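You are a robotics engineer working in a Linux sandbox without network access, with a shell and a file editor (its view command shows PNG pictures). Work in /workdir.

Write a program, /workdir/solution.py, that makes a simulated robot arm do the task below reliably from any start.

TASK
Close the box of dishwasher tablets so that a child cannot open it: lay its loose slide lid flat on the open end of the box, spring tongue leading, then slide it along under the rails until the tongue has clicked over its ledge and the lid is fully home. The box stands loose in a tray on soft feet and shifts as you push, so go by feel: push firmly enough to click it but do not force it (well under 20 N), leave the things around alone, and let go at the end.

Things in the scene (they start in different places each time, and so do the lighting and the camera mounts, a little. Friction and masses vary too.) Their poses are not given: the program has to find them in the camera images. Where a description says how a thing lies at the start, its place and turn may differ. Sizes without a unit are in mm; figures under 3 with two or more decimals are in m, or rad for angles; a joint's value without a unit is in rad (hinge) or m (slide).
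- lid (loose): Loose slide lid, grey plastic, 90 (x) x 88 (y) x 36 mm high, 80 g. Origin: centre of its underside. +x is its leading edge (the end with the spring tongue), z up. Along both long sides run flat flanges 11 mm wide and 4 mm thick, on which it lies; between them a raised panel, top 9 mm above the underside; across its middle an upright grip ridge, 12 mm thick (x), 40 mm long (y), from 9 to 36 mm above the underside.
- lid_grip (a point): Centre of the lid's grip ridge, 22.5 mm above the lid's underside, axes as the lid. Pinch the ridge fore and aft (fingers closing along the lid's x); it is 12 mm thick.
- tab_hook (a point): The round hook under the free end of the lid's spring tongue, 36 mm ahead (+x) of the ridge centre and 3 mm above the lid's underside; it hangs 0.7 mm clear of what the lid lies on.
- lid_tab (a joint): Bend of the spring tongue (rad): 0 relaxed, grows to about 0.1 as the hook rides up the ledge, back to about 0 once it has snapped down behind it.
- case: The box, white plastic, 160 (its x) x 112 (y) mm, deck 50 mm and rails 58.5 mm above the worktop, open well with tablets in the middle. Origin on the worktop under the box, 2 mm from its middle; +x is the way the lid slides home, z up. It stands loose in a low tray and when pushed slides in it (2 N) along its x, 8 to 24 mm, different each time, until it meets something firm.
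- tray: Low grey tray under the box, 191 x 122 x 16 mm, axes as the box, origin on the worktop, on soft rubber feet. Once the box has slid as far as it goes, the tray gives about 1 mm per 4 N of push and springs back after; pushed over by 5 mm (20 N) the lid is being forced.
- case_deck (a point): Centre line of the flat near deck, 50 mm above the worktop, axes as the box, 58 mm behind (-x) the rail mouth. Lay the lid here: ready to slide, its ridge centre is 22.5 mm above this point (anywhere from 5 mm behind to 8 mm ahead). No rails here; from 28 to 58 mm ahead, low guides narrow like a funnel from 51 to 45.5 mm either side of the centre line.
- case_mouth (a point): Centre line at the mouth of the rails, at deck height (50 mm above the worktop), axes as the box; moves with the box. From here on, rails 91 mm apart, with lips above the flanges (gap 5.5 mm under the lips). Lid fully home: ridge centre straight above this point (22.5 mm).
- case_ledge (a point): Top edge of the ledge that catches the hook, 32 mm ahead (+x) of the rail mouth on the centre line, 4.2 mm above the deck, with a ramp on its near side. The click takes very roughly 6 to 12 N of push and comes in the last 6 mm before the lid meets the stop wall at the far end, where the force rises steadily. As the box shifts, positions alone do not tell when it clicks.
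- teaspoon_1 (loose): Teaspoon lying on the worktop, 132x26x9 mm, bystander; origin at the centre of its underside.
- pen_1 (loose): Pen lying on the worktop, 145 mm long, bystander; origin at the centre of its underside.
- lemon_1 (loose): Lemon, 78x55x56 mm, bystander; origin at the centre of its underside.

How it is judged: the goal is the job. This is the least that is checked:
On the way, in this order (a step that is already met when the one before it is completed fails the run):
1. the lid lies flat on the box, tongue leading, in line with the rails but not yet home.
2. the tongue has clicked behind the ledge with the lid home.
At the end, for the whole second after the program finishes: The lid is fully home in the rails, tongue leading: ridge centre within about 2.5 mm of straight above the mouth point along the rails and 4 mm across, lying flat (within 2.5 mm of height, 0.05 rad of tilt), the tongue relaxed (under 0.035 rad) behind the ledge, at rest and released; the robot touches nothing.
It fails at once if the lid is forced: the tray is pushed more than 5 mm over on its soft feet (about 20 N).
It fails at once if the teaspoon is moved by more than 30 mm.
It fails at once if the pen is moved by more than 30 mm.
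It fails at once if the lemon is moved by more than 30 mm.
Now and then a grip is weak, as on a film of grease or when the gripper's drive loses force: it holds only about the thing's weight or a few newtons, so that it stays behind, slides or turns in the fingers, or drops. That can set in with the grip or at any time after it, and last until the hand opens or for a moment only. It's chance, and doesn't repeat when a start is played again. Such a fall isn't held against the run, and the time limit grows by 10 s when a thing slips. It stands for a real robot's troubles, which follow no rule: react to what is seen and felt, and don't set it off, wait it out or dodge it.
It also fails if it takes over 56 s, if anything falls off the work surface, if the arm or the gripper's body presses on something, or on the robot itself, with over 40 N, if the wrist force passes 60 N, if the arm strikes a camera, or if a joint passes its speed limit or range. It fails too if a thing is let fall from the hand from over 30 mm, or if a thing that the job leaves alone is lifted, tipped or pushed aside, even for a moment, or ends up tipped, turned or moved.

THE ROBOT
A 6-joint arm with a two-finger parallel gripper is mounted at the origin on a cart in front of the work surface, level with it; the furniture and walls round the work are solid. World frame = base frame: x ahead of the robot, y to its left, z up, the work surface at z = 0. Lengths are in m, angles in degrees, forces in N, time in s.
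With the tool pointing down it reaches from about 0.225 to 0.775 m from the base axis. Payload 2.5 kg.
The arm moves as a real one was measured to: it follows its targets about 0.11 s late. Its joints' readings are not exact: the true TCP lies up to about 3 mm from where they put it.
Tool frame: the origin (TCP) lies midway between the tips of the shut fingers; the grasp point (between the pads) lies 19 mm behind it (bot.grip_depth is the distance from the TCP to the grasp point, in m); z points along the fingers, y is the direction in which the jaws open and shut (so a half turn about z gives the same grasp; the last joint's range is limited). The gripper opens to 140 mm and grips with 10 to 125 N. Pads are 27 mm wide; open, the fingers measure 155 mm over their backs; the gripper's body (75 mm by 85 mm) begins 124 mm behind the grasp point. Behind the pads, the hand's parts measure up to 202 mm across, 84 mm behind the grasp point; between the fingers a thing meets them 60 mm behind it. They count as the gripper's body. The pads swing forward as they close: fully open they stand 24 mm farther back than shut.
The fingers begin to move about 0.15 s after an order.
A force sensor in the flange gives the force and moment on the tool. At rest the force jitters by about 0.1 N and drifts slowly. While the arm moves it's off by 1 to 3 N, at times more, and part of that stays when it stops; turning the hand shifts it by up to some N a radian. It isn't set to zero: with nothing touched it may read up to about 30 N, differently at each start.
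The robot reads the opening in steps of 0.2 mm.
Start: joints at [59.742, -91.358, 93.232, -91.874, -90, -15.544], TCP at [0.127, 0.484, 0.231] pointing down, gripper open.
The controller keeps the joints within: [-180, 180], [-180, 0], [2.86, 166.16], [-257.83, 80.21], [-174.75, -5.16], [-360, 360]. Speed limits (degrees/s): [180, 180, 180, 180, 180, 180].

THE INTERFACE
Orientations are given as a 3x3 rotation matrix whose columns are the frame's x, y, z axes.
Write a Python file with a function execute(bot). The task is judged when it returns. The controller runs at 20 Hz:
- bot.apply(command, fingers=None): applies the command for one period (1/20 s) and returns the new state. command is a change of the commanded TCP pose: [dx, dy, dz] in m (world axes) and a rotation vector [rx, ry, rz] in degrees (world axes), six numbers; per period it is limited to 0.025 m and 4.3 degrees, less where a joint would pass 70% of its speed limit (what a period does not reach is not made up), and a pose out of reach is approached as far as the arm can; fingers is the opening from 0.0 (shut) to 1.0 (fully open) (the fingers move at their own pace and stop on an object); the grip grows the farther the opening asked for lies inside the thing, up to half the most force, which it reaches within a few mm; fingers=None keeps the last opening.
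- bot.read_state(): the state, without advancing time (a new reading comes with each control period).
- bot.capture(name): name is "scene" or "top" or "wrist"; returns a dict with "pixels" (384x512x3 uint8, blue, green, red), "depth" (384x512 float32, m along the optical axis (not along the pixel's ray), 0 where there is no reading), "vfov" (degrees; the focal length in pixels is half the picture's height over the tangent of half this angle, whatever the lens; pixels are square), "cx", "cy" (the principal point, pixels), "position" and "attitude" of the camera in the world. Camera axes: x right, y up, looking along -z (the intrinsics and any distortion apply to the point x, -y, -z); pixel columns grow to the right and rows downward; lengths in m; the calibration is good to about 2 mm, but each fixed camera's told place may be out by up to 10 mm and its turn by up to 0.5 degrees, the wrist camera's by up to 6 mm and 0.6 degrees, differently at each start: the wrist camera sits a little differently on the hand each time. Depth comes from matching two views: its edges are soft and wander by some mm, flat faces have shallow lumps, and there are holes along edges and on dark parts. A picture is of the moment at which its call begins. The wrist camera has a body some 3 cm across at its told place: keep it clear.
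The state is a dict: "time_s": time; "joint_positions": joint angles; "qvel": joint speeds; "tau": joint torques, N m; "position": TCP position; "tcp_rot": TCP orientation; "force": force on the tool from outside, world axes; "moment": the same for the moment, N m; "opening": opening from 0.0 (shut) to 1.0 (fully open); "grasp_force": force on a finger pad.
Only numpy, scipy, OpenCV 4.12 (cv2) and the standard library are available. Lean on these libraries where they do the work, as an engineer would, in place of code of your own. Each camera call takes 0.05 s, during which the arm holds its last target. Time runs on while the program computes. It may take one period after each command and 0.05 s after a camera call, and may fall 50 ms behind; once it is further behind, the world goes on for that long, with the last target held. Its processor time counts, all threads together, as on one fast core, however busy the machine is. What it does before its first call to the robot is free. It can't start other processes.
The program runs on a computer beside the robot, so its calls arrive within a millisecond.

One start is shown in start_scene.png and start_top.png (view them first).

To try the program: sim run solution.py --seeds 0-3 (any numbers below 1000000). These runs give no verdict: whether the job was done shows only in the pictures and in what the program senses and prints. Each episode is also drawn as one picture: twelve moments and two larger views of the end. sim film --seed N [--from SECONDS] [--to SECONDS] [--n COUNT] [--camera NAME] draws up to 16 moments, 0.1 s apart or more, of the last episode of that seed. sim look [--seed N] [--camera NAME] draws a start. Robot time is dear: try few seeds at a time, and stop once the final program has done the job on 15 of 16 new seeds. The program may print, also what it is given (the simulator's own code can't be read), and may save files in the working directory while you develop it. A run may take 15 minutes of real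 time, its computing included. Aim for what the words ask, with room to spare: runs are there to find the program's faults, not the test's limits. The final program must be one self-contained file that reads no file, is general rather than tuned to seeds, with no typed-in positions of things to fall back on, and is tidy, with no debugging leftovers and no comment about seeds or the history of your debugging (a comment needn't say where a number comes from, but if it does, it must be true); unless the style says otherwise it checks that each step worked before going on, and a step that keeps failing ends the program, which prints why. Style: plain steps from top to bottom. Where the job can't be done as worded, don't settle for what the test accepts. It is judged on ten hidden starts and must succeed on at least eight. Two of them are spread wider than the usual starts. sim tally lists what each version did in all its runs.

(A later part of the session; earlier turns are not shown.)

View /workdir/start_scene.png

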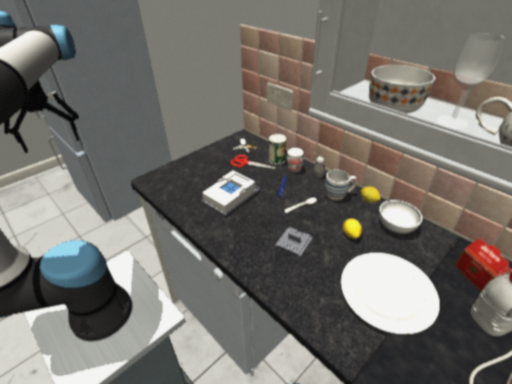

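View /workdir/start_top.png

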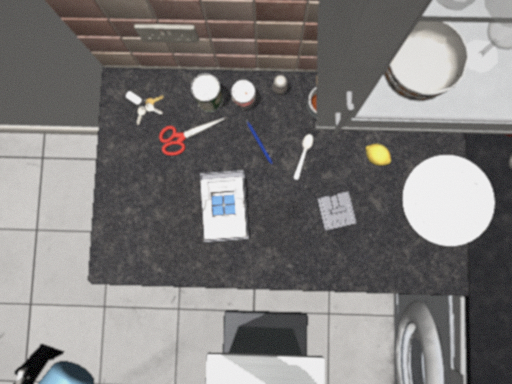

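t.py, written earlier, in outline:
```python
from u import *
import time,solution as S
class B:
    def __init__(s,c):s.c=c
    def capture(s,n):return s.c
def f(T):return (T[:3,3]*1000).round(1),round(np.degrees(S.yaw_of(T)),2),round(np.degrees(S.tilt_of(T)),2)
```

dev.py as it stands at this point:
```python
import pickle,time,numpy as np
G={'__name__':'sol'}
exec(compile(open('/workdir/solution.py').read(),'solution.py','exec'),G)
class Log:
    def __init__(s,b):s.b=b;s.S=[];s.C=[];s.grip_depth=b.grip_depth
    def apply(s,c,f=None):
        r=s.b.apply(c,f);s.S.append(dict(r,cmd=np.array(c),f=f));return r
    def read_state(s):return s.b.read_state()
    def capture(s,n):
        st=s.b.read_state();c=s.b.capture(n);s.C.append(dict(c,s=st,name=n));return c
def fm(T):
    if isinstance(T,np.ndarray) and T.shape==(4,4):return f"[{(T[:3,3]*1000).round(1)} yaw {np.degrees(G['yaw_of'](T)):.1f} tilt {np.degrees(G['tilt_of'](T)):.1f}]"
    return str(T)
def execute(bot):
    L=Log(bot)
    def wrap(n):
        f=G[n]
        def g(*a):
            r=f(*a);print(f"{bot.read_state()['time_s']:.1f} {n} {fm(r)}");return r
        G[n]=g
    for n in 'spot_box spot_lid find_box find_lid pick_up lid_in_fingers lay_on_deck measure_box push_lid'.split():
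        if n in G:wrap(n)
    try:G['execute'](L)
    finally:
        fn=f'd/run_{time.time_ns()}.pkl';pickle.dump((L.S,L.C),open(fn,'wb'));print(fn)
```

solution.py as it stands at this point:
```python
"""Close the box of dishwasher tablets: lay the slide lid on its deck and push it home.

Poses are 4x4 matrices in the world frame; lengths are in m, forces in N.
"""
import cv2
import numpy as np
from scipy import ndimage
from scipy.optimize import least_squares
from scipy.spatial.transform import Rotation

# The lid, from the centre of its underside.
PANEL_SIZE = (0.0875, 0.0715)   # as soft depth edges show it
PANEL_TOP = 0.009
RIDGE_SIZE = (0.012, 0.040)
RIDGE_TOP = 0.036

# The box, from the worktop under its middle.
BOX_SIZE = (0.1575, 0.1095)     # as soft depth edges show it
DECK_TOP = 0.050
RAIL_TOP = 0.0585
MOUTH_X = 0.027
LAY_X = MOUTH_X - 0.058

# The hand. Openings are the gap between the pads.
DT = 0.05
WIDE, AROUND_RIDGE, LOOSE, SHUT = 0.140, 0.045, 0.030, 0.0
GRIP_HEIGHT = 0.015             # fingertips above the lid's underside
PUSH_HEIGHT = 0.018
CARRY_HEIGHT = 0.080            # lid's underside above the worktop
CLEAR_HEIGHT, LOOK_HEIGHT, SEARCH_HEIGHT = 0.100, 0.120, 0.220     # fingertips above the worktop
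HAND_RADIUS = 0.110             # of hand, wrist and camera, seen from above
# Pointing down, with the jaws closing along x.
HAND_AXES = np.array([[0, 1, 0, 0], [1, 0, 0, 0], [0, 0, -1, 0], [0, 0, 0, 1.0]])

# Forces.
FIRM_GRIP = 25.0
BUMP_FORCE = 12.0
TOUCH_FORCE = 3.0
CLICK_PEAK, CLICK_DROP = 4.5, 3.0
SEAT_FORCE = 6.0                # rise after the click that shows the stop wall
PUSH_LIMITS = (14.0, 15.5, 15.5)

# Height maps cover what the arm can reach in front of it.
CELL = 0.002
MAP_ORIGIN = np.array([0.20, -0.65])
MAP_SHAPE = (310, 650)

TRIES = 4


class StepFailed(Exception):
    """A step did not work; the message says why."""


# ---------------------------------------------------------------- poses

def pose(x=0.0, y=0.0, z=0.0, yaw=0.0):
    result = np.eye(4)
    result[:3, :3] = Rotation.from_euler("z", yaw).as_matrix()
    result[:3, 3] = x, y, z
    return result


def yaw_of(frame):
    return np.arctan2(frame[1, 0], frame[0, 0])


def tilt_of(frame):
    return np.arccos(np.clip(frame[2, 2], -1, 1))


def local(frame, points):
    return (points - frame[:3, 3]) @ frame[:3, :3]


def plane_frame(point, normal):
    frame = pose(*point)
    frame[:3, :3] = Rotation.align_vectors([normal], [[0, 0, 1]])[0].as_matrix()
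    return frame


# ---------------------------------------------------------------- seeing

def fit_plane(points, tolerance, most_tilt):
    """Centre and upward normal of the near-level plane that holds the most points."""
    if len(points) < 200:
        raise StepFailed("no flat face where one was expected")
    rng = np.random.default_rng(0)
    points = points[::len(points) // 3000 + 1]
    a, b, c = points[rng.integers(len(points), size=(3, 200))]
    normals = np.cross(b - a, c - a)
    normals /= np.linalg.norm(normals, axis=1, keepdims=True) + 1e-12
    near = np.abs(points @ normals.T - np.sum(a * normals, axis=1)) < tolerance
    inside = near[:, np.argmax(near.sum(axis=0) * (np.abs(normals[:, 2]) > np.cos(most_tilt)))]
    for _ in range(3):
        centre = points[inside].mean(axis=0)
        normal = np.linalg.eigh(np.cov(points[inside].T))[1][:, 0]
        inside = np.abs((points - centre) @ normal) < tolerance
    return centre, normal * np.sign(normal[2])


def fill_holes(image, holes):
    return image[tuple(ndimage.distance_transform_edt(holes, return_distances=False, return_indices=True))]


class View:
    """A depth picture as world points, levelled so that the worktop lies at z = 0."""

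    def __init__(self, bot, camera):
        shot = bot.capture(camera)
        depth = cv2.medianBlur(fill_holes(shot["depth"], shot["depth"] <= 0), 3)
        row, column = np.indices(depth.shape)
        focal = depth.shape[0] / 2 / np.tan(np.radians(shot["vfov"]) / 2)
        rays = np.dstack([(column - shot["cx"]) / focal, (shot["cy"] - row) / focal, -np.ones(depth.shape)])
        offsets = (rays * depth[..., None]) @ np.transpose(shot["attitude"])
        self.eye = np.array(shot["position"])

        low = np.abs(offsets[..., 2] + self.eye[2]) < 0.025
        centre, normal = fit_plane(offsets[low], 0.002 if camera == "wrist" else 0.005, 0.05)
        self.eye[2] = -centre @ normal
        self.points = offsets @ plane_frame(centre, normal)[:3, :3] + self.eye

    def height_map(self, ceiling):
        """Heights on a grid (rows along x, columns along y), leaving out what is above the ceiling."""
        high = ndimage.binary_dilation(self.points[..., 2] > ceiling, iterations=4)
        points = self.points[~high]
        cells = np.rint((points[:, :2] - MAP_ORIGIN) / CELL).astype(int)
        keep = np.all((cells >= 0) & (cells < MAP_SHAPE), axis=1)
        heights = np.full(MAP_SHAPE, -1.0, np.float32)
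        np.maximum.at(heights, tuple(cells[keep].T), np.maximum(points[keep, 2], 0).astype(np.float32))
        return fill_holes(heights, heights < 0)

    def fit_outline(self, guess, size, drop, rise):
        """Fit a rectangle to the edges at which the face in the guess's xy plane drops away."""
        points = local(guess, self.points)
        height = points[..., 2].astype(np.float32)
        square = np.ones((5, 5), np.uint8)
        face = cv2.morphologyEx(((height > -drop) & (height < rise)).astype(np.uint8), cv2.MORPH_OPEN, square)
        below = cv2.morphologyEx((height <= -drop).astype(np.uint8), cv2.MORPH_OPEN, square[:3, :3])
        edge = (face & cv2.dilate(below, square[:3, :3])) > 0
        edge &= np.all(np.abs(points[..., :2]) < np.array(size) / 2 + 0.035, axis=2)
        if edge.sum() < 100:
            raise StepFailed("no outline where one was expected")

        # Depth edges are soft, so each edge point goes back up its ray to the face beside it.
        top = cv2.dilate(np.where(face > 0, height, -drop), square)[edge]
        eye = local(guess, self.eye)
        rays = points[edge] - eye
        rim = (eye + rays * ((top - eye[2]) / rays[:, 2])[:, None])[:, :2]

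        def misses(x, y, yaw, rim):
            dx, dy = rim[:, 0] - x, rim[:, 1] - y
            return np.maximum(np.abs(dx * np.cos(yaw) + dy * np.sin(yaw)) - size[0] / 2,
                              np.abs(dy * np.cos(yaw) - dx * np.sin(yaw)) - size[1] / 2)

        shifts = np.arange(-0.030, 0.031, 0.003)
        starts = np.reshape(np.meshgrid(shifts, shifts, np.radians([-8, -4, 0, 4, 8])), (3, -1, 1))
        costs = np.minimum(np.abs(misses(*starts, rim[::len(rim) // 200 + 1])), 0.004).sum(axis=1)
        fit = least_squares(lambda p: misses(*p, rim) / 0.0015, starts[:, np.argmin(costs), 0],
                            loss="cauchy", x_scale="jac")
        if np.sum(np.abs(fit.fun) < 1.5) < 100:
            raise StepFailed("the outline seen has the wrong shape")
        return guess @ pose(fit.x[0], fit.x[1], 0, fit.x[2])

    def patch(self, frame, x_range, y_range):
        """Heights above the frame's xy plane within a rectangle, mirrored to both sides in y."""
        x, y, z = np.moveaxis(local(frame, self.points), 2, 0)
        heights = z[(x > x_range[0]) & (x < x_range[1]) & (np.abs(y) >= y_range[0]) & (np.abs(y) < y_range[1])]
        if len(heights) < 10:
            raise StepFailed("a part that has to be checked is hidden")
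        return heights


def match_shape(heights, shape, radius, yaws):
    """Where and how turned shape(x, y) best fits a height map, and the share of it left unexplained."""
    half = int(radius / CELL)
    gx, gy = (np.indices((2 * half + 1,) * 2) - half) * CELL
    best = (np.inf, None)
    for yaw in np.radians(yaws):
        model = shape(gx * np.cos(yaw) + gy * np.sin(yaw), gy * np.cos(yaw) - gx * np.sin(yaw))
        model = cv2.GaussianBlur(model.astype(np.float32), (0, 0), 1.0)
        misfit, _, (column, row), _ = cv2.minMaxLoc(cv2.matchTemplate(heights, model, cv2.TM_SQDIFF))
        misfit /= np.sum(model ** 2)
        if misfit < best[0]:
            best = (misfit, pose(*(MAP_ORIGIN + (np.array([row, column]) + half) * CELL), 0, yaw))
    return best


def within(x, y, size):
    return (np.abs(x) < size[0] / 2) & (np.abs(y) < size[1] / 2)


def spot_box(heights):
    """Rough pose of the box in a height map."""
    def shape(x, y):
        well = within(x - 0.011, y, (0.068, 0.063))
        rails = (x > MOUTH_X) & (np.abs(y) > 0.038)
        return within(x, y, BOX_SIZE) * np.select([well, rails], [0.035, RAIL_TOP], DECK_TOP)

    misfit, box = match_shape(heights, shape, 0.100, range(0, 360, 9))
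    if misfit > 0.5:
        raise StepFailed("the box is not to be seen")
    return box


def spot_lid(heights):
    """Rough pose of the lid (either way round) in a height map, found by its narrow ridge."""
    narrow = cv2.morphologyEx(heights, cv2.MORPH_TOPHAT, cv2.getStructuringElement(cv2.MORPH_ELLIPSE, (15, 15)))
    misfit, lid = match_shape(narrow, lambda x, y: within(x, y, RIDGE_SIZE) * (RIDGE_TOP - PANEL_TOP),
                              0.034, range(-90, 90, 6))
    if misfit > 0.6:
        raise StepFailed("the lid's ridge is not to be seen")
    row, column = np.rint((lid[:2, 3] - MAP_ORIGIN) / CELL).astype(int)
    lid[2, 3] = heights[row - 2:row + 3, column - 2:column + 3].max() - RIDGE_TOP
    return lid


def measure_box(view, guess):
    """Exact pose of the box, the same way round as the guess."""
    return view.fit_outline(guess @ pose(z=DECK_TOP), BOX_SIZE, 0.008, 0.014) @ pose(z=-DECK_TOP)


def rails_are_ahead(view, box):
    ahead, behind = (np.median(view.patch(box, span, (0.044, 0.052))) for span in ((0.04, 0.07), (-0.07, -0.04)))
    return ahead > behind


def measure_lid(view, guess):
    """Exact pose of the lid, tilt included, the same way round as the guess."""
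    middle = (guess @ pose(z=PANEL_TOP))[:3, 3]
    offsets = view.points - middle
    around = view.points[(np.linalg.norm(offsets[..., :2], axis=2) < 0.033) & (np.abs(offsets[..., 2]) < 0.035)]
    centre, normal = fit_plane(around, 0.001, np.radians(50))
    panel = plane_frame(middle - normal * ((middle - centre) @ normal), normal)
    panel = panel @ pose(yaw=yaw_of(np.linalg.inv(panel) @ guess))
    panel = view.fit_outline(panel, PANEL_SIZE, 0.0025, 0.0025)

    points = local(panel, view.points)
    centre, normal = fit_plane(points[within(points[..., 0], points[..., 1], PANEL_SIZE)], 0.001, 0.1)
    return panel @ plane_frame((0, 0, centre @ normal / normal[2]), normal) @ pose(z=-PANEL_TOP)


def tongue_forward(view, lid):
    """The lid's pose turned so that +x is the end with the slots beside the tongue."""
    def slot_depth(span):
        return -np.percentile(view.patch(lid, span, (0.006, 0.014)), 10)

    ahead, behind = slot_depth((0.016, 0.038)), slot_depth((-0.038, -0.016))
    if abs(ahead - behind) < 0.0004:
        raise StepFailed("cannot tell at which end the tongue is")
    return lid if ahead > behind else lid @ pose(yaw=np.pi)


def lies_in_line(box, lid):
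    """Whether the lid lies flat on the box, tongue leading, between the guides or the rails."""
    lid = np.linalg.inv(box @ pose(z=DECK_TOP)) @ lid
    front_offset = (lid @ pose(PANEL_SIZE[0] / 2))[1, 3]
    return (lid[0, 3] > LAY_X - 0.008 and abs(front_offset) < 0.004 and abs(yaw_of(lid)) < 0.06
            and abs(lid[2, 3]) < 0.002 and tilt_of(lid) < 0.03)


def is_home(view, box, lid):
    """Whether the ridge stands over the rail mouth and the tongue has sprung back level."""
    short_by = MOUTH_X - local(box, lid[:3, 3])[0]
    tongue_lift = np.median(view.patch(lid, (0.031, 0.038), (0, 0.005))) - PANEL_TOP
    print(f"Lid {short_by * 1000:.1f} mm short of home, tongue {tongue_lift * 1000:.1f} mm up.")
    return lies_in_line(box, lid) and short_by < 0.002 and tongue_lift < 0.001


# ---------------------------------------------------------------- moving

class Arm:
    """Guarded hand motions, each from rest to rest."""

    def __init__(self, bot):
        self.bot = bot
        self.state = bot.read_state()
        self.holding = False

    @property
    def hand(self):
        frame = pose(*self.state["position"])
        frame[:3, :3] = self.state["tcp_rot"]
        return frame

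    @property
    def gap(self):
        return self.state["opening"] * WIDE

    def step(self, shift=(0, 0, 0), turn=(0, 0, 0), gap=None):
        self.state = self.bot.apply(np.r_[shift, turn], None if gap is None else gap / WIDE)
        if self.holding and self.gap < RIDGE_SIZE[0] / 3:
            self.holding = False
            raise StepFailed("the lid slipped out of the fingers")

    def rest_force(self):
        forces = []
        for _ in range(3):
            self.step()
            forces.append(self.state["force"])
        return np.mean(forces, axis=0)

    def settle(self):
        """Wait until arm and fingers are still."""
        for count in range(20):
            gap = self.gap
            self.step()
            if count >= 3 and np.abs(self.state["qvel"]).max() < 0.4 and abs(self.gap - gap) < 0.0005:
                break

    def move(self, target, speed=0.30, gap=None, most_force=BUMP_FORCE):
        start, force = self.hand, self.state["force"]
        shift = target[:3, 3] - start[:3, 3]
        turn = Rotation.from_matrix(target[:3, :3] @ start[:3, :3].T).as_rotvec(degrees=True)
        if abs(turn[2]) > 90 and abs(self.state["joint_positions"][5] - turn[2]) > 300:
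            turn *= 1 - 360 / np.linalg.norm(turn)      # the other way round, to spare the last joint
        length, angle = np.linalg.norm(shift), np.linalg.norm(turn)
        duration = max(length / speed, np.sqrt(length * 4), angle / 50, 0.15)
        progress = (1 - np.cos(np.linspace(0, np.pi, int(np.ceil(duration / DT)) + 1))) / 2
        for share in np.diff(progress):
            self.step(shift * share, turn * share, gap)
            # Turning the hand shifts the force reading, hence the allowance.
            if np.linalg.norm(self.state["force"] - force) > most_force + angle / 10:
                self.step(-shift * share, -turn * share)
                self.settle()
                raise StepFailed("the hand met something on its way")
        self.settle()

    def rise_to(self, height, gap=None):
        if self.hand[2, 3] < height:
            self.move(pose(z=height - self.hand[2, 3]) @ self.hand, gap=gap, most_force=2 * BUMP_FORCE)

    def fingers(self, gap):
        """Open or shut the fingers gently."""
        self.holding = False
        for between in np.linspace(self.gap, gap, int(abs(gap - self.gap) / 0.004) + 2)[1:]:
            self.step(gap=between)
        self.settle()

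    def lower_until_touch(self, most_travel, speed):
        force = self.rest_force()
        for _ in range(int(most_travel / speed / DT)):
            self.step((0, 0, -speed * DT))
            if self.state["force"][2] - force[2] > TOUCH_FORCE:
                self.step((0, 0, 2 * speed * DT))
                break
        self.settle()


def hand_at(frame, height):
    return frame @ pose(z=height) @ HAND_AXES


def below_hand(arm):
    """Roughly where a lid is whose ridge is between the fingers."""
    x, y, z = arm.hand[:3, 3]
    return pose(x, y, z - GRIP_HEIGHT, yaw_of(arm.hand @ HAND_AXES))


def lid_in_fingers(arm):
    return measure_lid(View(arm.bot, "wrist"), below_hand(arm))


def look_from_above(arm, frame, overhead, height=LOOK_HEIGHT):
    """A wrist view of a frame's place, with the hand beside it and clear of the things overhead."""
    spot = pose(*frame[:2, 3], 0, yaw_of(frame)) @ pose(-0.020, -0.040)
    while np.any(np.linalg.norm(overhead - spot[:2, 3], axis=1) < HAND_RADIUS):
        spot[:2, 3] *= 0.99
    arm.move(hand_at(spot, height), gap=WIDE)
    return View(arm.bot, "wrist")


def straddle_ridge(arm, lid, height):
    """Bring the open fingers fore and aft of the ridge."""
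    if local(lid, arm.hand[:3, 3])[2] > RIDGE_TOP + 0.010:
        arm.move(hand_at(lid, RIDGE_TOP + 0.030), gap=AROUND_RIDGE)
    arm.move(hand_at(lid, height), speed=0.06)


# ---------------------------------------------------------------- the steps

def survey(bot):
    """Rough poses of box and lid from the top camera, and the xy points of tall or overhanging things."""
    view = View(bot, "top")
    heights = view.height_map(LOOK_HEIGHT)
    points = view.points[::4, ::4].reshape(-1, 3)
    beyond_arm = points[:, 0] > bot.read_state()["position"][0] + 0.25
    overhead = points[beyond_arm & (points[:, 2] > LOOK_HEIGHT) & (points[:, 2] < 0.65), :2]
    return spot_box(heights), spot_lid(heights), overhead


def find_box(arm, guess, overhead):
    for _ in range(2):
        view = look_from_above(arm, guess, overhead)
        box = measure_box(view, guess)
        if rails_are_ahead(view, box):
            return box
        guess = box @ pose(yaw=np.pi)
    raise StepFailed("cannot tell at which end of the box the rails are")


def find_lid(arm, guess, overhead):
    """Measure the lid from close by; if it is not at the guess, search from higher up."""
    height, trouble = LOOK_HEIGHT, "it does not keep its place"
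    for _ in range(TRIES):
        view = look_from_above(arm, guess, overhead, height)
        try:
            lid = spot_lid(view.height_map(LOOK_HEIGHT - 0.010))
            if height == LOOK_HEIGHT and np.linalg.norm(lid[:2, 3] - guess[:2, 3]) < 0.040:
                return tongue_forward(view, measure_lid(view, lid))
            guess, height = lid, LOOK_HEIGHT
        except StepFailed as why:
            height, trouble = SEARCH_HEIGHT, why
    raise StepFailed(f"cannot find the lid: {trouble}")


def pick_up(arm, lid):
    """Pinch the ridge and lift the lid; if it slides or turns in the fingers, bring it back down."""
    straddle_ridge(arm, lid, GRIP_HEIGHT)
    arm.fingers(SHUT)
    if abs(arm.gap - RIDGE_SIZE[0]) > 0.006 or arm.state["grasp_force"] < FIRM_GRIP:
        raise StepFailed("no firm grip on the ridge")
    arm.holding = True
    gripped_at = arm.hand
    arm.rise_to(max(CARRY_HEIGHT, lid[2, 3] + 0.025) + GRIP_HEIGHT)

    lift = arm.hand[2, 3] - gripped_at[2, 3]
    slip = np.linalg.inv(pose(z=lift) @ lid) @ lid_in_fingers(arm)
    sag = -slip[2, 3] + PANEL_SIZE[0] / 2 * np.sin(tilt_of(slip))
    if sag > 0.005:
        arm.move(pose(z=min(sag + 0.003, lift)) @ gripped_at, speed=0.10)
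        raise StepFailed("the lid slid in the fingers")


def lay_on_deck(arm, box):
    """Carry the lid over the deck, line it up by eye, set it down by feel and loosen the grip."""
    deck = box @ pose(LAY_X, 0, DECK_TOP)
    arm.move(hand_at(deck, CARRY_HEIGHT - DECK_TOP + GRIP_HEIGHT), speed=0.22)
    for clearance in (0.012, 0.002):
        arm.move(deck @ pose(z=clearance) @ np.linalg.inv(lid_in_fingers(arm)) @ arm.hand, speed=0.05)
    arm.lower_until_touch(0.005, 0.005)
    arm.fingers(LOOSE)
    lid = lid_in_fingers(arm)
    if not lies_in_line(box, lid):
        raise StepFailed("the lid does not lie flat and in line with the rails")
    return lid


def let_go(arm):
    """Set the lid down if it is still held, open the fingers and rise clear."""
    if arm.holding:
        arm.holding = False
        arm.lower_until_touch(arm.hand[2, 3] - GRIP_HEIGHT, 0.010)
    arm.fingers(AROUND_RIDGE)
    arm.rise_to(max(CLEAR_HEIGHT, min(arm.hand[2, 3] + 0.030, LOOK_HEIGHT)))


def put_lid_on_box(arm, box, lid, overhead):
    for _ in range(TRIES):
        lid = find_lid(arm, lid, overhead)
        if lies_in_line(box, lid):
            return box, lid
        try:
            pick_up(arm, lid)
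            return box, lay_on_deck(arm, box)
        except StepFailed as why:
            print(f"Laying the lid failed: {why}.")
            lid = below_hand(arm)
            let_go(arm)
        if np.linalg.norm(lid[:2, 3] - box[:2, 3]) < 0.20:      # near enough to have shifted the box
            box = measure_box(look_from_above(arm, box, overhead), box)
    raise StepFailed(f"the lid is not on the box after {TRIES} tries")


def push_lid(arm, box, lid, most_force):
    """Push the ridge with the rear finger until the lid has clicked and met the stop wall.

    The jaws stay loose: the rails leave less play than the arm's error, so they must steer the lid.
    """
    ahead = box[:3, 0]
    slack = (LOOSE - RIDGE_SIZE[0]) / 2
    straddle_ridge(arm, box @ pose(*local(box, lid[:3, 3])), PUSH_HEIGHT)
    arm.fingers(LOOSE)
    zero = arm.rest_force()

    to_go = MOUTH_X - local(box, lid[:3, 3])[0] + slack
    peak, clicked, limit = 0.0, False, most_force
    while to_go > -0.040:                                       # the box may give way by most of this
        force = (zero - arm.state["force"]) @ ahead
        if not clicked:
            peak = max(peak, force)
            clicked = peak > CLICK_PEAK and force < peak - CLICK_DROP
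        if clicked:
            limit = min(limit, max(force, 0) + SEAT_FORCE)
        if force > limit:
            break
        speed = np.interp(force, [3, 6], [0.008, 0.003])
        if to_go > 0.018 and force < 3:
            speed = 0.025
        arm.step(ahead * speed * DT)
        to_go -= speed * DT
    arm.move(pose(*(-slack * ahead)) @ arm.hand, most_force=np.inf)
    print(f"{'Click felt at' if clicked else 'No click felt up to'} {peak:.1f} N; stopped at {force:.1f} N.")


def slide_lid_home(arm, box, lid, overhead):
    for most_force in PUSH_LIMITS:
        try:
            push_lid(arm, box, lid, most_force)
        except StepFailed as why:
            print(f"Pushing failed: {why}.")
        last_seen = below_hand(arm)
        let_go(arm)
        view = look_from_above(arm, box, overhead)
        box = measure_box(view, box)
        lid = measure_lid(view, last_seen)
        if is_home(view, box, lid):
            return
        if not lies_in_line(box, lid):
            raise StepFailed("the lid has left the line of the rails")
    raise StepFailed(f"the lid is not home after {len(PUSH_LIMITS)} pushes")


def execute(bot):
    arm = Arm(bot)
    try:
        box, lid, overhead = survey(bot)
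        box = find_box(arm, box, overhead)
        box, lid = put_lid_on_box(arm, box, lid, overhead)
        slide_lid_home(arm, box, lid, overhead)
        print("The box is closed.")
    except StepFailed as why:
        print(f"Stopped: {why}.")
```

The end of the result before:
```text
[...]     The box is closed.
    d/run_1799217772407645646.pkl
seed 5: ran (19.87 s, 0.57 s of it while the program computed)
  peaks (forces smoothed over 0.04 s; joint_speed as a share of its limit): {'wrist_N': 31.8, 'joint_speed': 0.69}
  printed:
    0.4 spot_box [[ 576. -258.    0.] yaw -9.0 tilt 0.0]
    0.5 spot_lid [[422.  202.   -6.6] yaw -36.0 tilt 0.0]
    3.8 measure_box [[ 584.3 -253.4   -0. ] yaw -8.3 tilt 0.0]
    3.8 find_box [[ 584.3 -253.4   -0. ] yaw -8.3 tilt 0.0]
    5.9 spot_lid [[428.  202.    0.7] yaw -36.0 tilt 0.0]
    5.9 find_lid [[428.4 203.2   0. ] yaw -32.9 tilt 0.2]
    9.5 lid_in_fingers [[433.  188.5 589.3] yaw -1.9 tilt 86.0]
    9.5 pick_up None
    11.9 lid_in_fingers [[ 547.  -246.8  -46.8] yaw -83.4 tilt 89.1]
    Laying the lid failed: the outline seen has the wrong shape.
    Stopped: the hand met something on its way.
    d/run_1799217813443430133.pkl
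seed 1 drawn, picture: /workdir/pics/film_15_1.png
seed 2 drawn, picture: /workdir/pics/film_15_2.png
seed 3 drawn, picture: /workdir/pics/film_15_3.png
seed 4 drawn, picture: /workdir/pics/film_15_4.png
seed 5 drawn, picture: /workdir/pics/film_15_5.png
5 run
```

```bash
cd /workdir; python3 -c "
from t import *
St,C=pickle.load(open('d/run_1799217769956077821.pkl','rb'))
for s in St[-28:]:print(round(s['time_s'],2),(s['position']*1000).round(1),(s['force']-St[0]['force']).round(1),s['joint_positions'].round(0),s['tau'].round(1))
v=S.View(B(C[0]),'top');P=v.points.reshape(-1,3)
D=pickle.load(open(glob.glob('d/start*')[0],'rb'));P2=S.View(B(D['scene']),'scene').points.reshape(-1,3)
o=[]
for P in (P,P2):
  P=P[(P[:,2]>.3)&(P[:,2]<.8)&(P[:,0]>.6)&(P[:,0]<.8)&(P[:,1]>-.5)]
  im=np.zeros((1000,1400,3),np.uint8)
  for k in np.arange(.6,.8,.02):cv2.line(im,(int((k-.6)*2000),0),(int((k-.6)*2000),999),(60,60,60))
  for k in np.arange(.3,.8,.05):cv2.line(im,(0,int((.8-k)*2000)),(1399,int((.8-k)*2000)),(60,60,60))
  col=zcol(P[:,:1],.65,.72)[:,0]
  for p,c in zip(P,col):
    cv2.circle(im,(int((p[0]-.6)*2000),int((.8-p[2])*2000)),1,(255,255,255));cv2.circle(im,(int(400-p[1]*2000),int((.8-p[2])*2000)),2,c.tolist(),-1)
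  o.append(cv2.resize(im,None,fx=.7,fy=.7,interpolation=3))
cv2.imwrite('m.png',np.hstack(o))
"
```

View /workdir/m.png

View /workdir/pics/film_15_3.png

View /workdir/pics/film_15_5.png

```text
24.65 [ 632.  -123.9   67.7] [-1.4  0.4  0. ] [ -23.  -67.   88. -111.  -90. -117.] [  0.5 -42.3 -24.9  -3.4   0.2   0. ]
24.7 [ 632.3 -123.9   67.6] [-2.5  0.   0.8] [ -23.  -67.   88. -111.  -90. -117.] [  0.5 -42.4 -25.2  -3.7   0.3  -0. ]
24.75 [ 632.6 -123.8   67.6] [-3.9  0.2  1.2] [ -23.  -67.   88. -111.  -90. -117.] [  0.7 -42.2 -25.5  -3.9   0.5  -0. ]
24.8 [ 632.9 -123.8   67.5] [-4.9 -0.   1.3] [ -23.  -67.   88. -111.  -90. -117.] [  0.8 -41.9 -25.7  -4.2   0.6  -0. ]
24.85 [ 633.2 -123.8   67.5] [-5.9  0.3  2.3] [ -23.  -67.   88. -111.  -90. -117.] [  0.9 -41.6 -25.8  -4.4   0.7  -0. ]
24.9 [ 633.5 -123.8   67.5] [-6.8  0.5  2.8] [ -23.  -67.   88. -111.  -90. -117.] [  0.9 -41.6 -25.9  -4.6   0.7   0. ]
24.95 [ 633.7 -123.8   67.5] [-7.4  0.5  3.4] [ -23.  -67.   88. -111.  -90. -117.] [  1.1 -41.3 -26.   -4.8   0.9  -0. ]
25.0 [ 633.9 -123.8   67.5] [-7.7  0.6  3.6] [ -23.  -67.   88. -111.  -90. -117.] [  0.6 -42.7 -24.4  -5.1   1.   -0. ]
25.05 [ 633.5 -123.9   67.5] [-5.5  0.8  2.7] [ -23.  -67.   88. -111.  -90. -117.] [ -0.4 -45.4 -21.7  -4.8   0.9  -0.1]
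25.1 [ 632.2 -123.9   67.5] [-1.4  0.4 -0.2] [ -23.  -67.   88. -111.  -90. -117.] [ -0.5 -46.1 -22.1  -3.6   0.4  -0.1]
25.15 [ 630.2 -124.    67.6] [-0.3  0.5 -0.6] [ -23.  -67.   89. -111.  -90. -117.] [  0.1 -40.7 -23.9  -2.7  -0.    0. ]
25.2 [ 628.4 -124.2   67.9] [-1.2  0.5 -0.2] [ -23.  -68.   89. -112.  -90. -117.] [  0.7 -36.4 -24.6  -2.5   0.1   0. ]
25.25 [ 627.2 -124.4   68.1] [-0.1  0.8 -0.8] [ -23.  -68.   89. -112.  -90. -117.] [  0.6 -37.3 -23.8  -2.6   0.    0. ]
25.3 [ 626.6 -124.4   68.2] [-0.4  0.5 -0.7] [ -23.  -68.   89. -112.  -90. -117.] [  0.2 -38.4 -23.1  -2.7  -0.1   0. ]
25.35 [ 626.4 -124.4   68.2] [-0.1  0.1 -0.8] [ -23.  -68.   90. -112.  -90. -117.] [  0.1 -38.9 -22.6  -2.6   0.    0. ]
25.4 [ 626.3 -124.4   68.1] [-0.3  0.2 -0.7] [ -23.  -68.   90. -112.  -90. -117.] [  0.  -39.2 -22.4  -2.6   0.   -0. ]
25.45 [ 626.3 -124.4   68.1] [-0.1  0.2 -0.6] [ -23.  -68.   90. -112.  -90. -117.] [ -0.  -39.3 -22.2  -2.6  -0.    0. ]
25.5 [ 626.3 -124.4   68.1] [-0.4  0.1 -0.8] [ -23.  -68.   90. -112.  -90. -117.] [ -0.  -39.3 -22.2  -2.7  -0.    0. ]
25.55 [ 626.2 -124.4   68.1] [-0.2  0.2 -0.6] [ -23.  -68.   90. -112.  -90. -117.] [ -0.  -39.3 -22.2  -2.7   0.    0. ]
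25.6 [ 626.3 -124.4   68.1] [-0.4  0.1 -0.9] [ -23.  -68.   90. -112.  -90. -117.] [  0.  -39.3 -22.2  -2.6  -0.1  -0. ]
25.65 [ 626.2 -124.4   68.1] [-0.2  0.2 -0.6] [ -23.  -68.   90. -112.  -90. -117.] [ -0.1 -39.3 -22.2  -2.6   0.   -0. ]
25.7 [ 626.2 -124.4   68.1] [-0.2  0.1 -0.7] [ -23.  -68.   90. -112.  -90. -117.] [ -0.  -39.3 -22.2  -2.7   0.1  -0. ]
25.75 [ 626.2 -124.4   68.1] [-0.   0.4 -0.9] [ -23.  -68.   90. -112.  -90. -117.] [  0.  -39.3 -22.2  -2.7  -0.    0. ]
25.8 [ 626.2 -124.4   68.1] [-0.1  0.2 -0.8] [ -23.  -68.   90. -112.  -90. -117.] [  0.  -39.3 -22.2  -2.7  -0.    0. ]
25.85 [ 626.2 -124.4   68.1] [-0.1 -0.1 -0.7] [ -23.  -68.   90. -112.  -90. -117.] [  0.  -40.1 -23.   -2.6  -0.   -0. ]
25.9 [ 626.1 -124.4   68.6] [-0.4 -0.  -1. ] [ -23.  -68.   90. -112.  -90. -117.] [  0.1 -42.  -24.8  -2.5   0.   -0. ]
25.95 [ 626.  -124.3   70.1] [0.8 0.1 0.4] [ -23.  -68.   89. -111.  -90. -117.] [ -0.  -44.3 -27.8  -3.2   0.2   0. ]
26.0 [ 624.3 -123.6   71.5] [-0.3  0.4 -1.5] [ -23.  -68.   89. -111.  -90. -117.] [ -1.1 -62.6 -53.7  -6.8   0.5   0.1]
```

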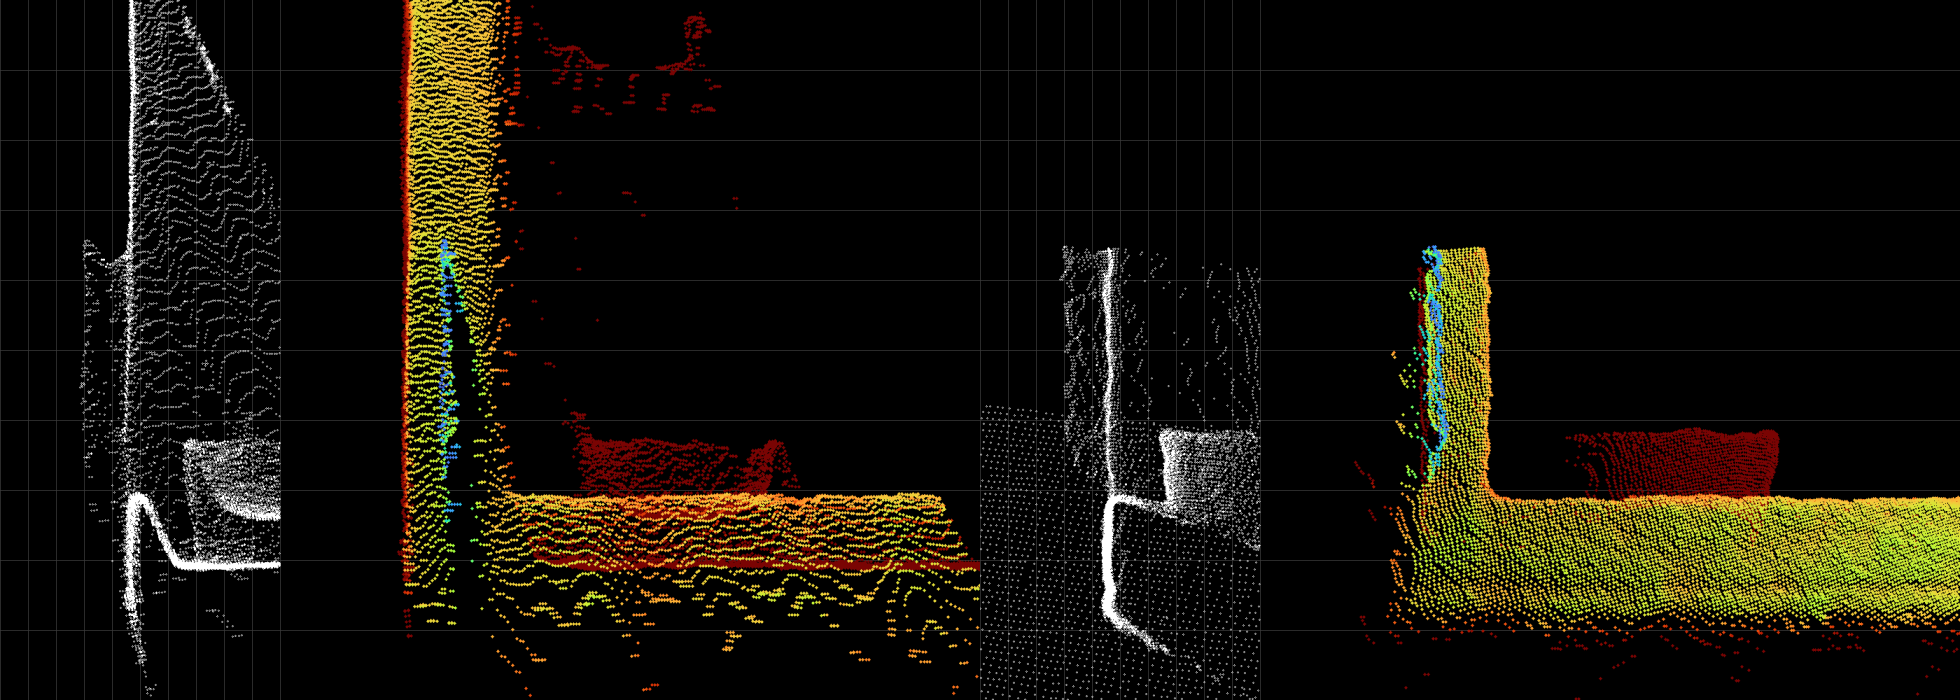

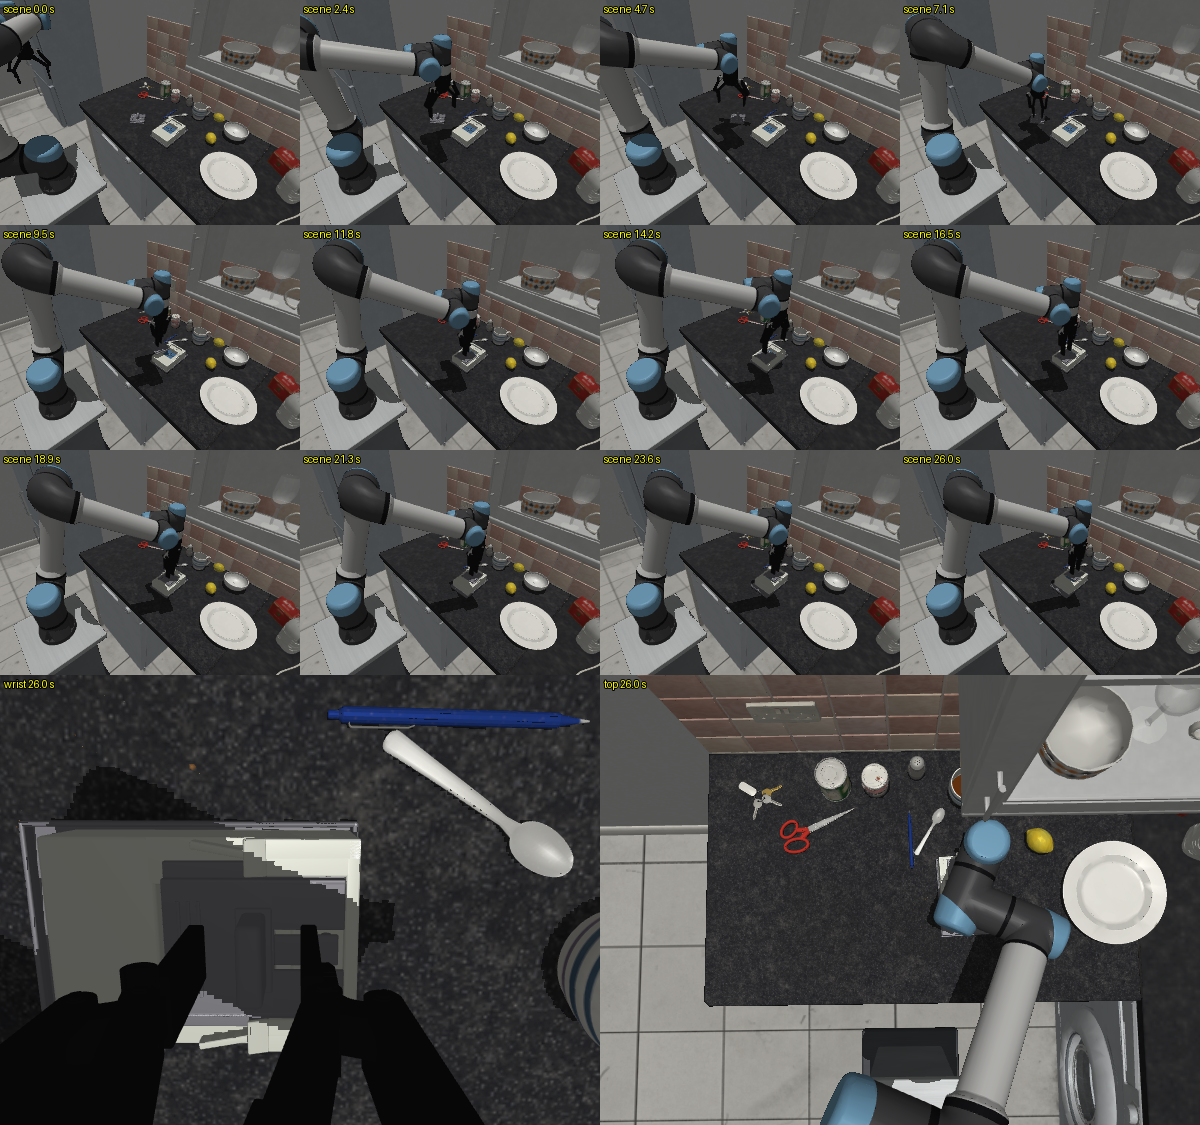

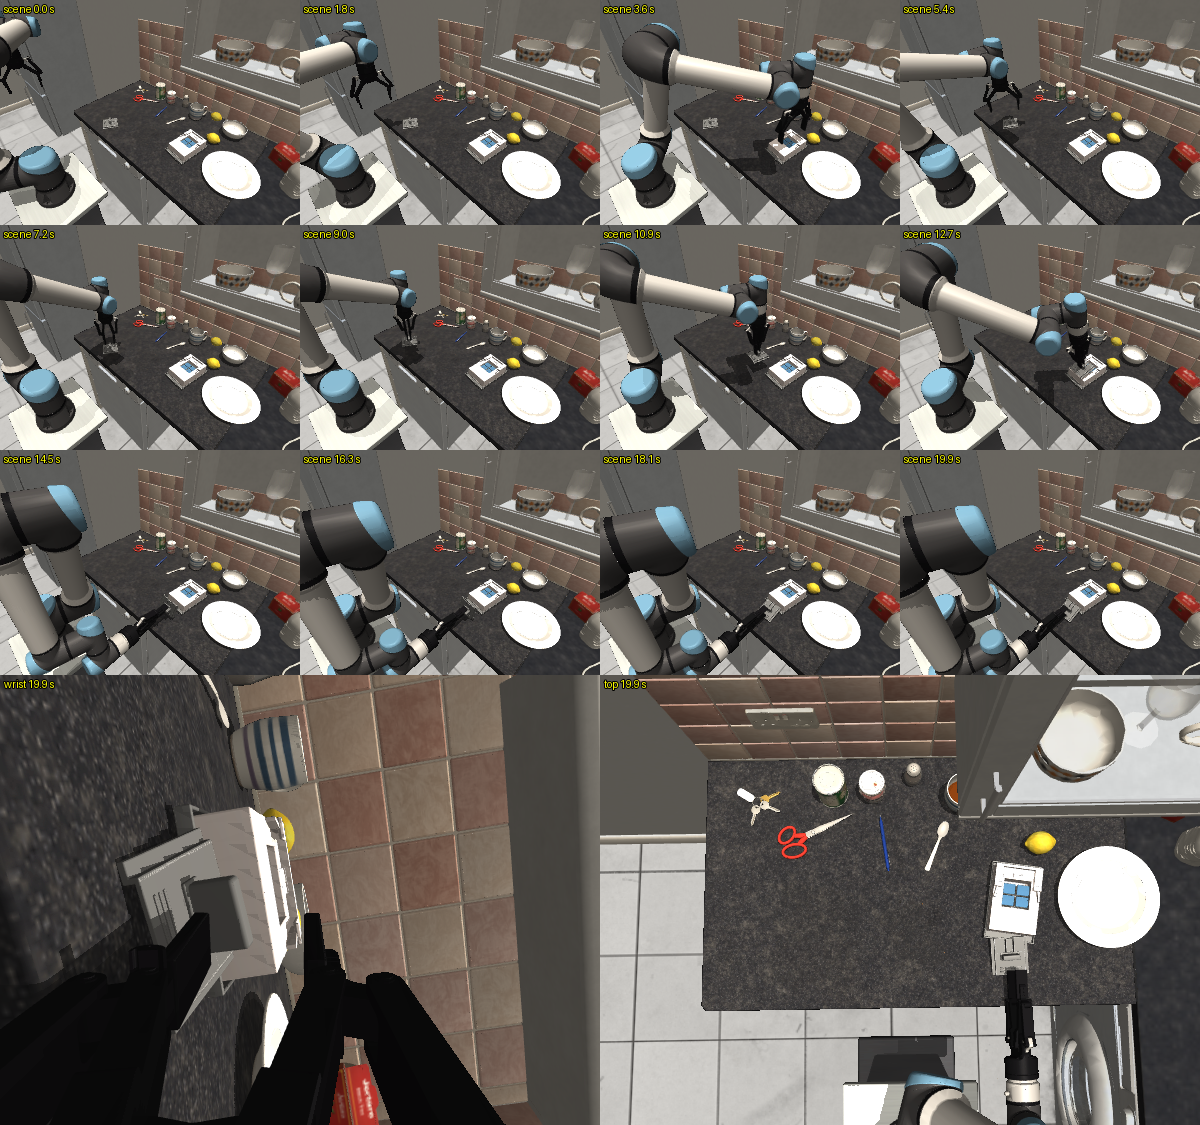

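```bash
cd /workdir; python3 - <<'E'
s=open('solution.py').read()
def rep(a,b):
    global s
    assert s.count(a)==1,a
    s=s.replace(a,b)
rep('size=(3, 200)','size=(3, 400)')
rep('''    inside = near[:, np.argmax(near.sum(axis=0) * (np.abs(normals[:, 2]) > np.cos(most_tilt)))]
''','''    support = near.mean(axis=0) * (np.abs(normals[:, 2]) > np.cos(most_tilt))
    if support.max() < 0.1:
        raise StepFailed("no flat face where one was expected")
    inside = near[:, np.argmax(support)]
''')
rep('''    centre, normal = fit_plane(points[within(points[..., 0], points[..., 1], PANEL_SIZE)], 0.001, 0.1)
''','''    on_panel = within(points[..., 0], points[..., 1], PANEL_SIZE) & (np.abs(points[..., 2]) < 0.003)
    centre, normal = fit_plane(points[on_panel], 0.001, 0.1)
''')
rep('WIDE, AROUND_RIDGE, LOOSE, SHUT = 0.140, 0.045, 0.030, 0.0','WIDE, AROUND_RIDGE, SHUT = 0.140, 0.045, 0.0')
rep('PUSH_HEIGHT = 0.018\n','''PUSH_HEIGHT = 0.018             # rear fingertip above the lid's underside
PUSH_RUN_UP = 0.012             # from the rear fingertip to the ridge
PUSH_LEAN = np.radians(12)      # backwards, which keeps the wrist away from the wall cabinet
''')
rep('''def pose(x=0.0, y=0.0, z=0.0, yaw=0.0):
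    result = np.eye(4)
    result[:3, :3] = Rotation.from_euler("z", yaw).as_matrix()''','''def pose(x=0.0, y=0.0, z=0.0, yaw=0.0, pitch=0.0):
    result = np.eye(4)
    result[:3, :3] = Rotation.from_euler("ZY", [yaw, pitch]).as_matrix()''')
rep('speed=0.30','speed=0.25')
rep('''    return measure_lid(View(arm.bot, "wrist"), below_hand(arm))
''','''    guess = below_hand(arm)
    lid = measure_lid(View(arm.bot, "wrist"), guess)
    if np.linalg.norm(lid[:3, 3] - guess[:3, 3]) > 0.035 or tilt_of(lid) > np.radians(55):
        raise StepFailed("the lid is not seen between the fingers")
    return lid
''')
rep('''def straddle_ridge(arm, lid, height):
    """Bring the open fingers fore and aft of the ridge."""
    if local(lid, arm.hand[:3, 3])[2] > RIDGE_TOP + 0.010:
        arm.move(hand_at(lid, RIDGE_TOP + 0.030), gap=AROUND_RIDGE)
    arm.move(hand_at(lid, height), speed=0.06)
''','''def straddle_ridge(arm, lid, hand):
    """Bring the open fingers fore and aft of the ridge, to a hand pose given in the lid's frame."""
    if local(lid, arm.hand[:3, 3])[2] > RIDGE_TOP + 0.010:
        arm.move(lid @ pose(z=0.050) @ hand, gap=AROUND_RIDGE)
    arm.move(lid @ hand, speed=0.06)
''')
rep('straddle_ridge(arm, lid, GRIP_HEIGHT)','straddle_ridge(arm, lid, pose(z=GRIP_HEIGHT) @ HAND_AXES)')
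rep('''    arm.fingers(LOOSE)
    lid =''','''    arm.fingers(AROUND_RIDGE)
    lid =''')
rep('and loosen the grip','and open the fingers')
rep('The jaws stay loose','The jaws stay open')
rep('''    slack = (LOOSE - RIDGE_SIZE[0]) / 2
    straddle_ridge(arm, box @ pose(*local(box, lid[:3, 3])), PUSH_HEIGHT)
    arm.fingers(LOOSE)
''','''    rear_tip = pose(-RIDGE_SIZE[0] / 2 - PUSH_RUN_UP, 0, PUSH_HEIGHT, pitch=-PUSH_LEAN)
    straddle_ridge(arm, box @ pose(*local(box, lid[:3, 3])), rear_tip @ pose(AROUND_RIDGE / 2) @ HAND_AXES)
''')
rep('[0] + slack','[0] + PUSH_RUN_UP')
rep('(-slack * ahead)','(-PUSH_RUN_UP * ahead)')
rep('''    for clearance in (0.012, 0.002):
        arm.move(deck @ pose(z=clearance) @ np.linalg.inv(lid_in_fingers(arm)) @ arm.hand, speed=0.05)
''','''    for clearance in (0.012, 0.002):
        target = deck @ pose(z=clearance) @ np.linalg.inv(lid_in_fingers(arm)) @ arm.hand
        if tilt_of(target @ HAND_AXES) > np.radians(35):
            raise StepFailed("the lid has turned too far in the fingers")
        arm.move(target, speed=0.05)
''')
rep('(0.031, 0.038), (0, 0.005))) - PANEL_TOP','(0.031, 0.038), (0, 0.005))) - PANEL_TOP')
rep('MOUTH_X = 0.027','MOUTH_X = 0.028')
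open('solution.py','w').write(s)
E
cat > t4.py <<'E'
from t import *
for fn in sorted(glob.glob('d/run_*')):
  St,C=pickle.load(open(fn,'rb'));print(fn)
  for c in C[1:]:
    if c['s']['opening']>.5:continue
    a=S.Arm.__new__(S.Arm);a.state=c['s'];a.bot=B(c)
    try:l=S.lid_in_fingers(a);print(' ',round(c['s']['time_s'],1),f(np.linalg.inv(S.below_hand(a))@l))
    except S.StepFailed as e:print(' ',e)
E
python3 t4.py | sed 's/np.float64//g'; sim run dev.py --seeds 3,5,6,7
```

```text
d/run_1799217517873964820.pkl
  9.5 (array([ 3.9, -0.9, -7. ]), (-0.06), (1.16))
  10.2 (array([ 4.1, -0.3, -6.9]), (-0.17), (0.07))
  11.9 (array([ 3.9, -0.2, -6.8]), (-0.22), (0.24))
d/run_1799217769956077821.pkl
  8.7 (array([ 1.5, -0.8, -0.2]), (0.31), (0.38))
  10.1 (array([ 2. , -0.2, -0.3]), (0.12), (0.17))
  10.7 (array([ 2.2, -0.4, -0.3]), (0.16), (0.04))
d/run_1799217772407645646.pkl
  7.8 (array([ 1.5,  0.5, -0.6]), (-0.02), (0.26))
  9.6 (array([ 1.1,  0.3, -0.7]), (-0.1), (0.27))
  10.2 (array([ 0. ,  0. , -0.7]), (-0.0), (0.23))
  12.2 (array([-0. , -0. , -0.5]), (-0.0), (0.22))
d/run_1799217776136590086.pkl
  8.7 (array([-3. ,  0.5, -0.8]), (0.01), (0.23))
  10.4 (array([-2.1,  0.6, -0.8]), (0.2), (0.09))
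  11.2 (array([-2.1,  0.7, -0.7]), (-0.06), (0.04))
  13.3 (array([-2.3,  0.8, -0.4]), (0.21), (0.19))
d/run_1799217813443430133.pkl
  9.4 (array([ 2.1,  0.6, -0.5]), (-0.15), (0.35))
  11.8 (array([ 2.8,  1.3, -0.7]), (0.1), (0.28))
  the outline seen has the wrong shape
d/run_1799217821630690109.pkl
  13.7 (array([-0.1, -0. , -0.2]), (0.0), (0.52))
  16.1 (array([-0.1,  0. , -0.3]), (0.0), (0.36))
  16.8 (array([ 0. ,  0.1, -0.2]), (-0.0), (0.77))
  18.7 (array([-0. , -0. , -0.1]), (-0.0), (0.17))
seed 3: ran (25.66 s, 1.06 s of it while the program computed)
  peaks (forces smoothed over 0.04 s; joint_speed as a share of its limit): {'wrist_N': 10.51, 'joint_speed': 0.62}
  printed:
    0.3 spot_box [[ 574. -128.    0.] yaw 0.0 tilt 0.0]
    0.5 spot_lid [[532.  100.   -3.3] yaw -54.0 tilt 0.0]
    3.9 measure_box [[ 575.5 -127.5    0. ] yaw 3.7 tilt 0.0]
    4.0 find_box [[ 575.5 -127.5    0. ] yaw 3.7 tilt 0.0]
    5.8 spot_lid [[534.   96.    0.6] yaw -48.0 tilt 0.0]
    5.8 find_lid [[535.   97.2  -0. ] yaw -46.8 tilt 0.2]
    9.4 lid_in_fingers [[536.5  96.7  79.4] yaw -46.4 tilt 0.4]
    9.4 pick_up None
    10.8 lid_in_fingers [[ 547.2 -128.    73.6] yaw 3.7 tilt 0.8]
    11.4 lid_in_fingers [[ 545.6 -129.1   62. ] yaw 3.8 tilt 0.2]
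    13.5 lid_in_fingers [[ 545.6 -129.7   50.1] yaw 4.0 tilt 0.1]
    13.5 lay_on_deck [[ 545.6 -129.7   50.1] yaw 4.0 tilt 0.1]
    Click felt at 9.8 N; stopped at 6.8 N.
    22.4 push_lid None
    24.2 measure_box [[ 596.9 -126.1    0. ] yaw 3.8 tilt 0.0]
    Lid -0.3 mm short of home, tongue -0.2 mm up.
    The box is closed.
    d/run_1799217999216330344.pkl
seed 5: ran (26.19 s, 0.94 s of it while the program computed)
  peaks (forces smoothed over 0.04 s; joint_speed as a share of its limit): {'wrist_N': 9.45, 'joint_speed': 0.4}
  printed:
    0.4 spot_box [[ 576. -258.    0.] yaw -9.0 tilt 0.0]
    0.6 spot_lid [[422.  202.   -6.6] yaw -36.0 tilt 0.0]
    4.5 measure_box [[ 584.2 -253.5   -0. ] yaw -8.4 tilt 0.0]
    4.5 find_box [[ 584.2 -253.5   -0. ] yaw -8.4 tilt 0.0]
    7.0 spot_lid [[428.  202.    1.1] yaw -36.0 tilt 0.0]
    7.1 find_lid [[428.5 203.1   0. ] yaw -32.9 tilt 0.1]
    10.6 lid_in_fingers [[431.  202.4  79.2] yaw -33.0 tilt 0.3]
    10.6 pick_up None
    13.1 lid_in_fingers [[ 556.9 -248.    79.4] yaw -8.6 tilt 0.4]
    13.7 lid_in_fingers [[ 554.9 -249.3   62.2] yaw -8.2 tilt 0.1]
    15.8 lid_in_fingers [[ 554.4 -249.    50. ] yaw -8.6 tilt 0.1]
    15.8 lay_on_deck [[ 554.4 -249.    50. ] yaw -8.6 tilt 0.1]
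    Click felt at 8.7 N; stopped at 6.5 N.
    23.1 push_lid None
    24.8 measure_box [[ 593.1 -254.7    0. ] yaw -8.2 tilt 0.0]
    Lid -0.8 mm short of home, tongue -0.2 mm up.
    The box is closed.
    d/run_1799217999922444005.pkl
seed 6: stopped at 8.77 s: the arm or the gripper's body pressed on something with over 40 N (arm wrist2 on wall_unit_left_c3) (8.77 s, 0.79 s of it while the program computed)
  peaks (forces smoothed over 0.04 s; joint_speed as a share of its limit): {'wrist_N': 4.85, 'joint_speed': 0.32}
  printed:
    0.4 spot_box [[562. 170.   0.] yaw 0.0 tilt 0.0]
    0.6 spot_lid [[ 616.  -150.    -1.5] yaw -12.0 tilt 0.0]
    3.1 measure_box [[571.6 166.2   0. ] yaw -4.5 tilt 0.0]
    3.1 find_box [[571.6 166.2   0. ] yaw -4.5 tilt 0.0]
    4.8 spot_lid [[ 628.  -152.     0.8] yaw -6.0 tilt 0.0]
    4.8 find_lid [[ 628. -152.   -0.] yaw -6.0 tilt 0.2]
    8.4 lid_in_fingers [[ 631.8 -151.1   79.3] yaw -5.7 tilt 0.3]
    8.4 pick_up None
    d/run_1799217980293458611.pkl
seed 7: ran (26.07 s, 0.97 s of it while the program computed)
  peaks (forces smoothed over 0.04 s; joint_speed as a share of its limit): {'wrist_N': 7.02, 'joint_speed': 0.44}
  printed:
    0.3 spot_box [[590. -88.   0.] yaw -9.0 tilt 0.0]
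    0.5 spot_lid [[538.  310.   -5.8] yaw 24.0 tilt 0.0]
    3.7 measure_box [[596.2 -84.8   0. ] yaw -10.4 tilt 0.0]
    3.7 find_box [[596.2 -84.8   0. ] yaw -10.4 tilt 0.0]
    5.8 spot_lid [[546.  312.    0.7] yaw 24.0 tilt 0.0]
    5.9 find_lid [[546. 312.  -0.] yaw 24.0 tilt 0.3]
    9.4 lid_in_fingers [[546.  312.1  79.4] yaw 24.0 tilt 0.4]
    9.4 pick_up None
    11.5 lid_in_fingers [[566.6 -79.3  79.9] yaw -10.4 tilt 0.2]
    12.1 lid_in_fingers [[566.6 -79.5  62.1] yaw -10.4 tilt 0.1]
    14.3 lid_in_fingers [[566.8 -79.5  50.1] yaw -10.4 tilt 0.1]
    14.3 lay_on_deck [[566.8 -79.5  50.1] yaw -10.4 tilt 0.1]
    Click felt at 7.1 N; stopped at 6.1 N.
    22.9 push_lid None
    24.7 measure_box [[612.7 -87.7   0. ] yaw -10.3 tilt 0.0]
    Lid -0.2 mm short of home, tongue -0.3 mm up.
    The box is closed.
    d/run_1799218001463765268.pkl
seed 3 drawn, picture: /workdir/pics/film_19_3.png
seed 5 drawn, picture: /workdir/pics/film_19_5.png
seed 6 drawn, picture: /workdir/pics/film_19_6.png
seed 7 drawn, picture: /workdir/pics/film_19_7.png
4 run
```

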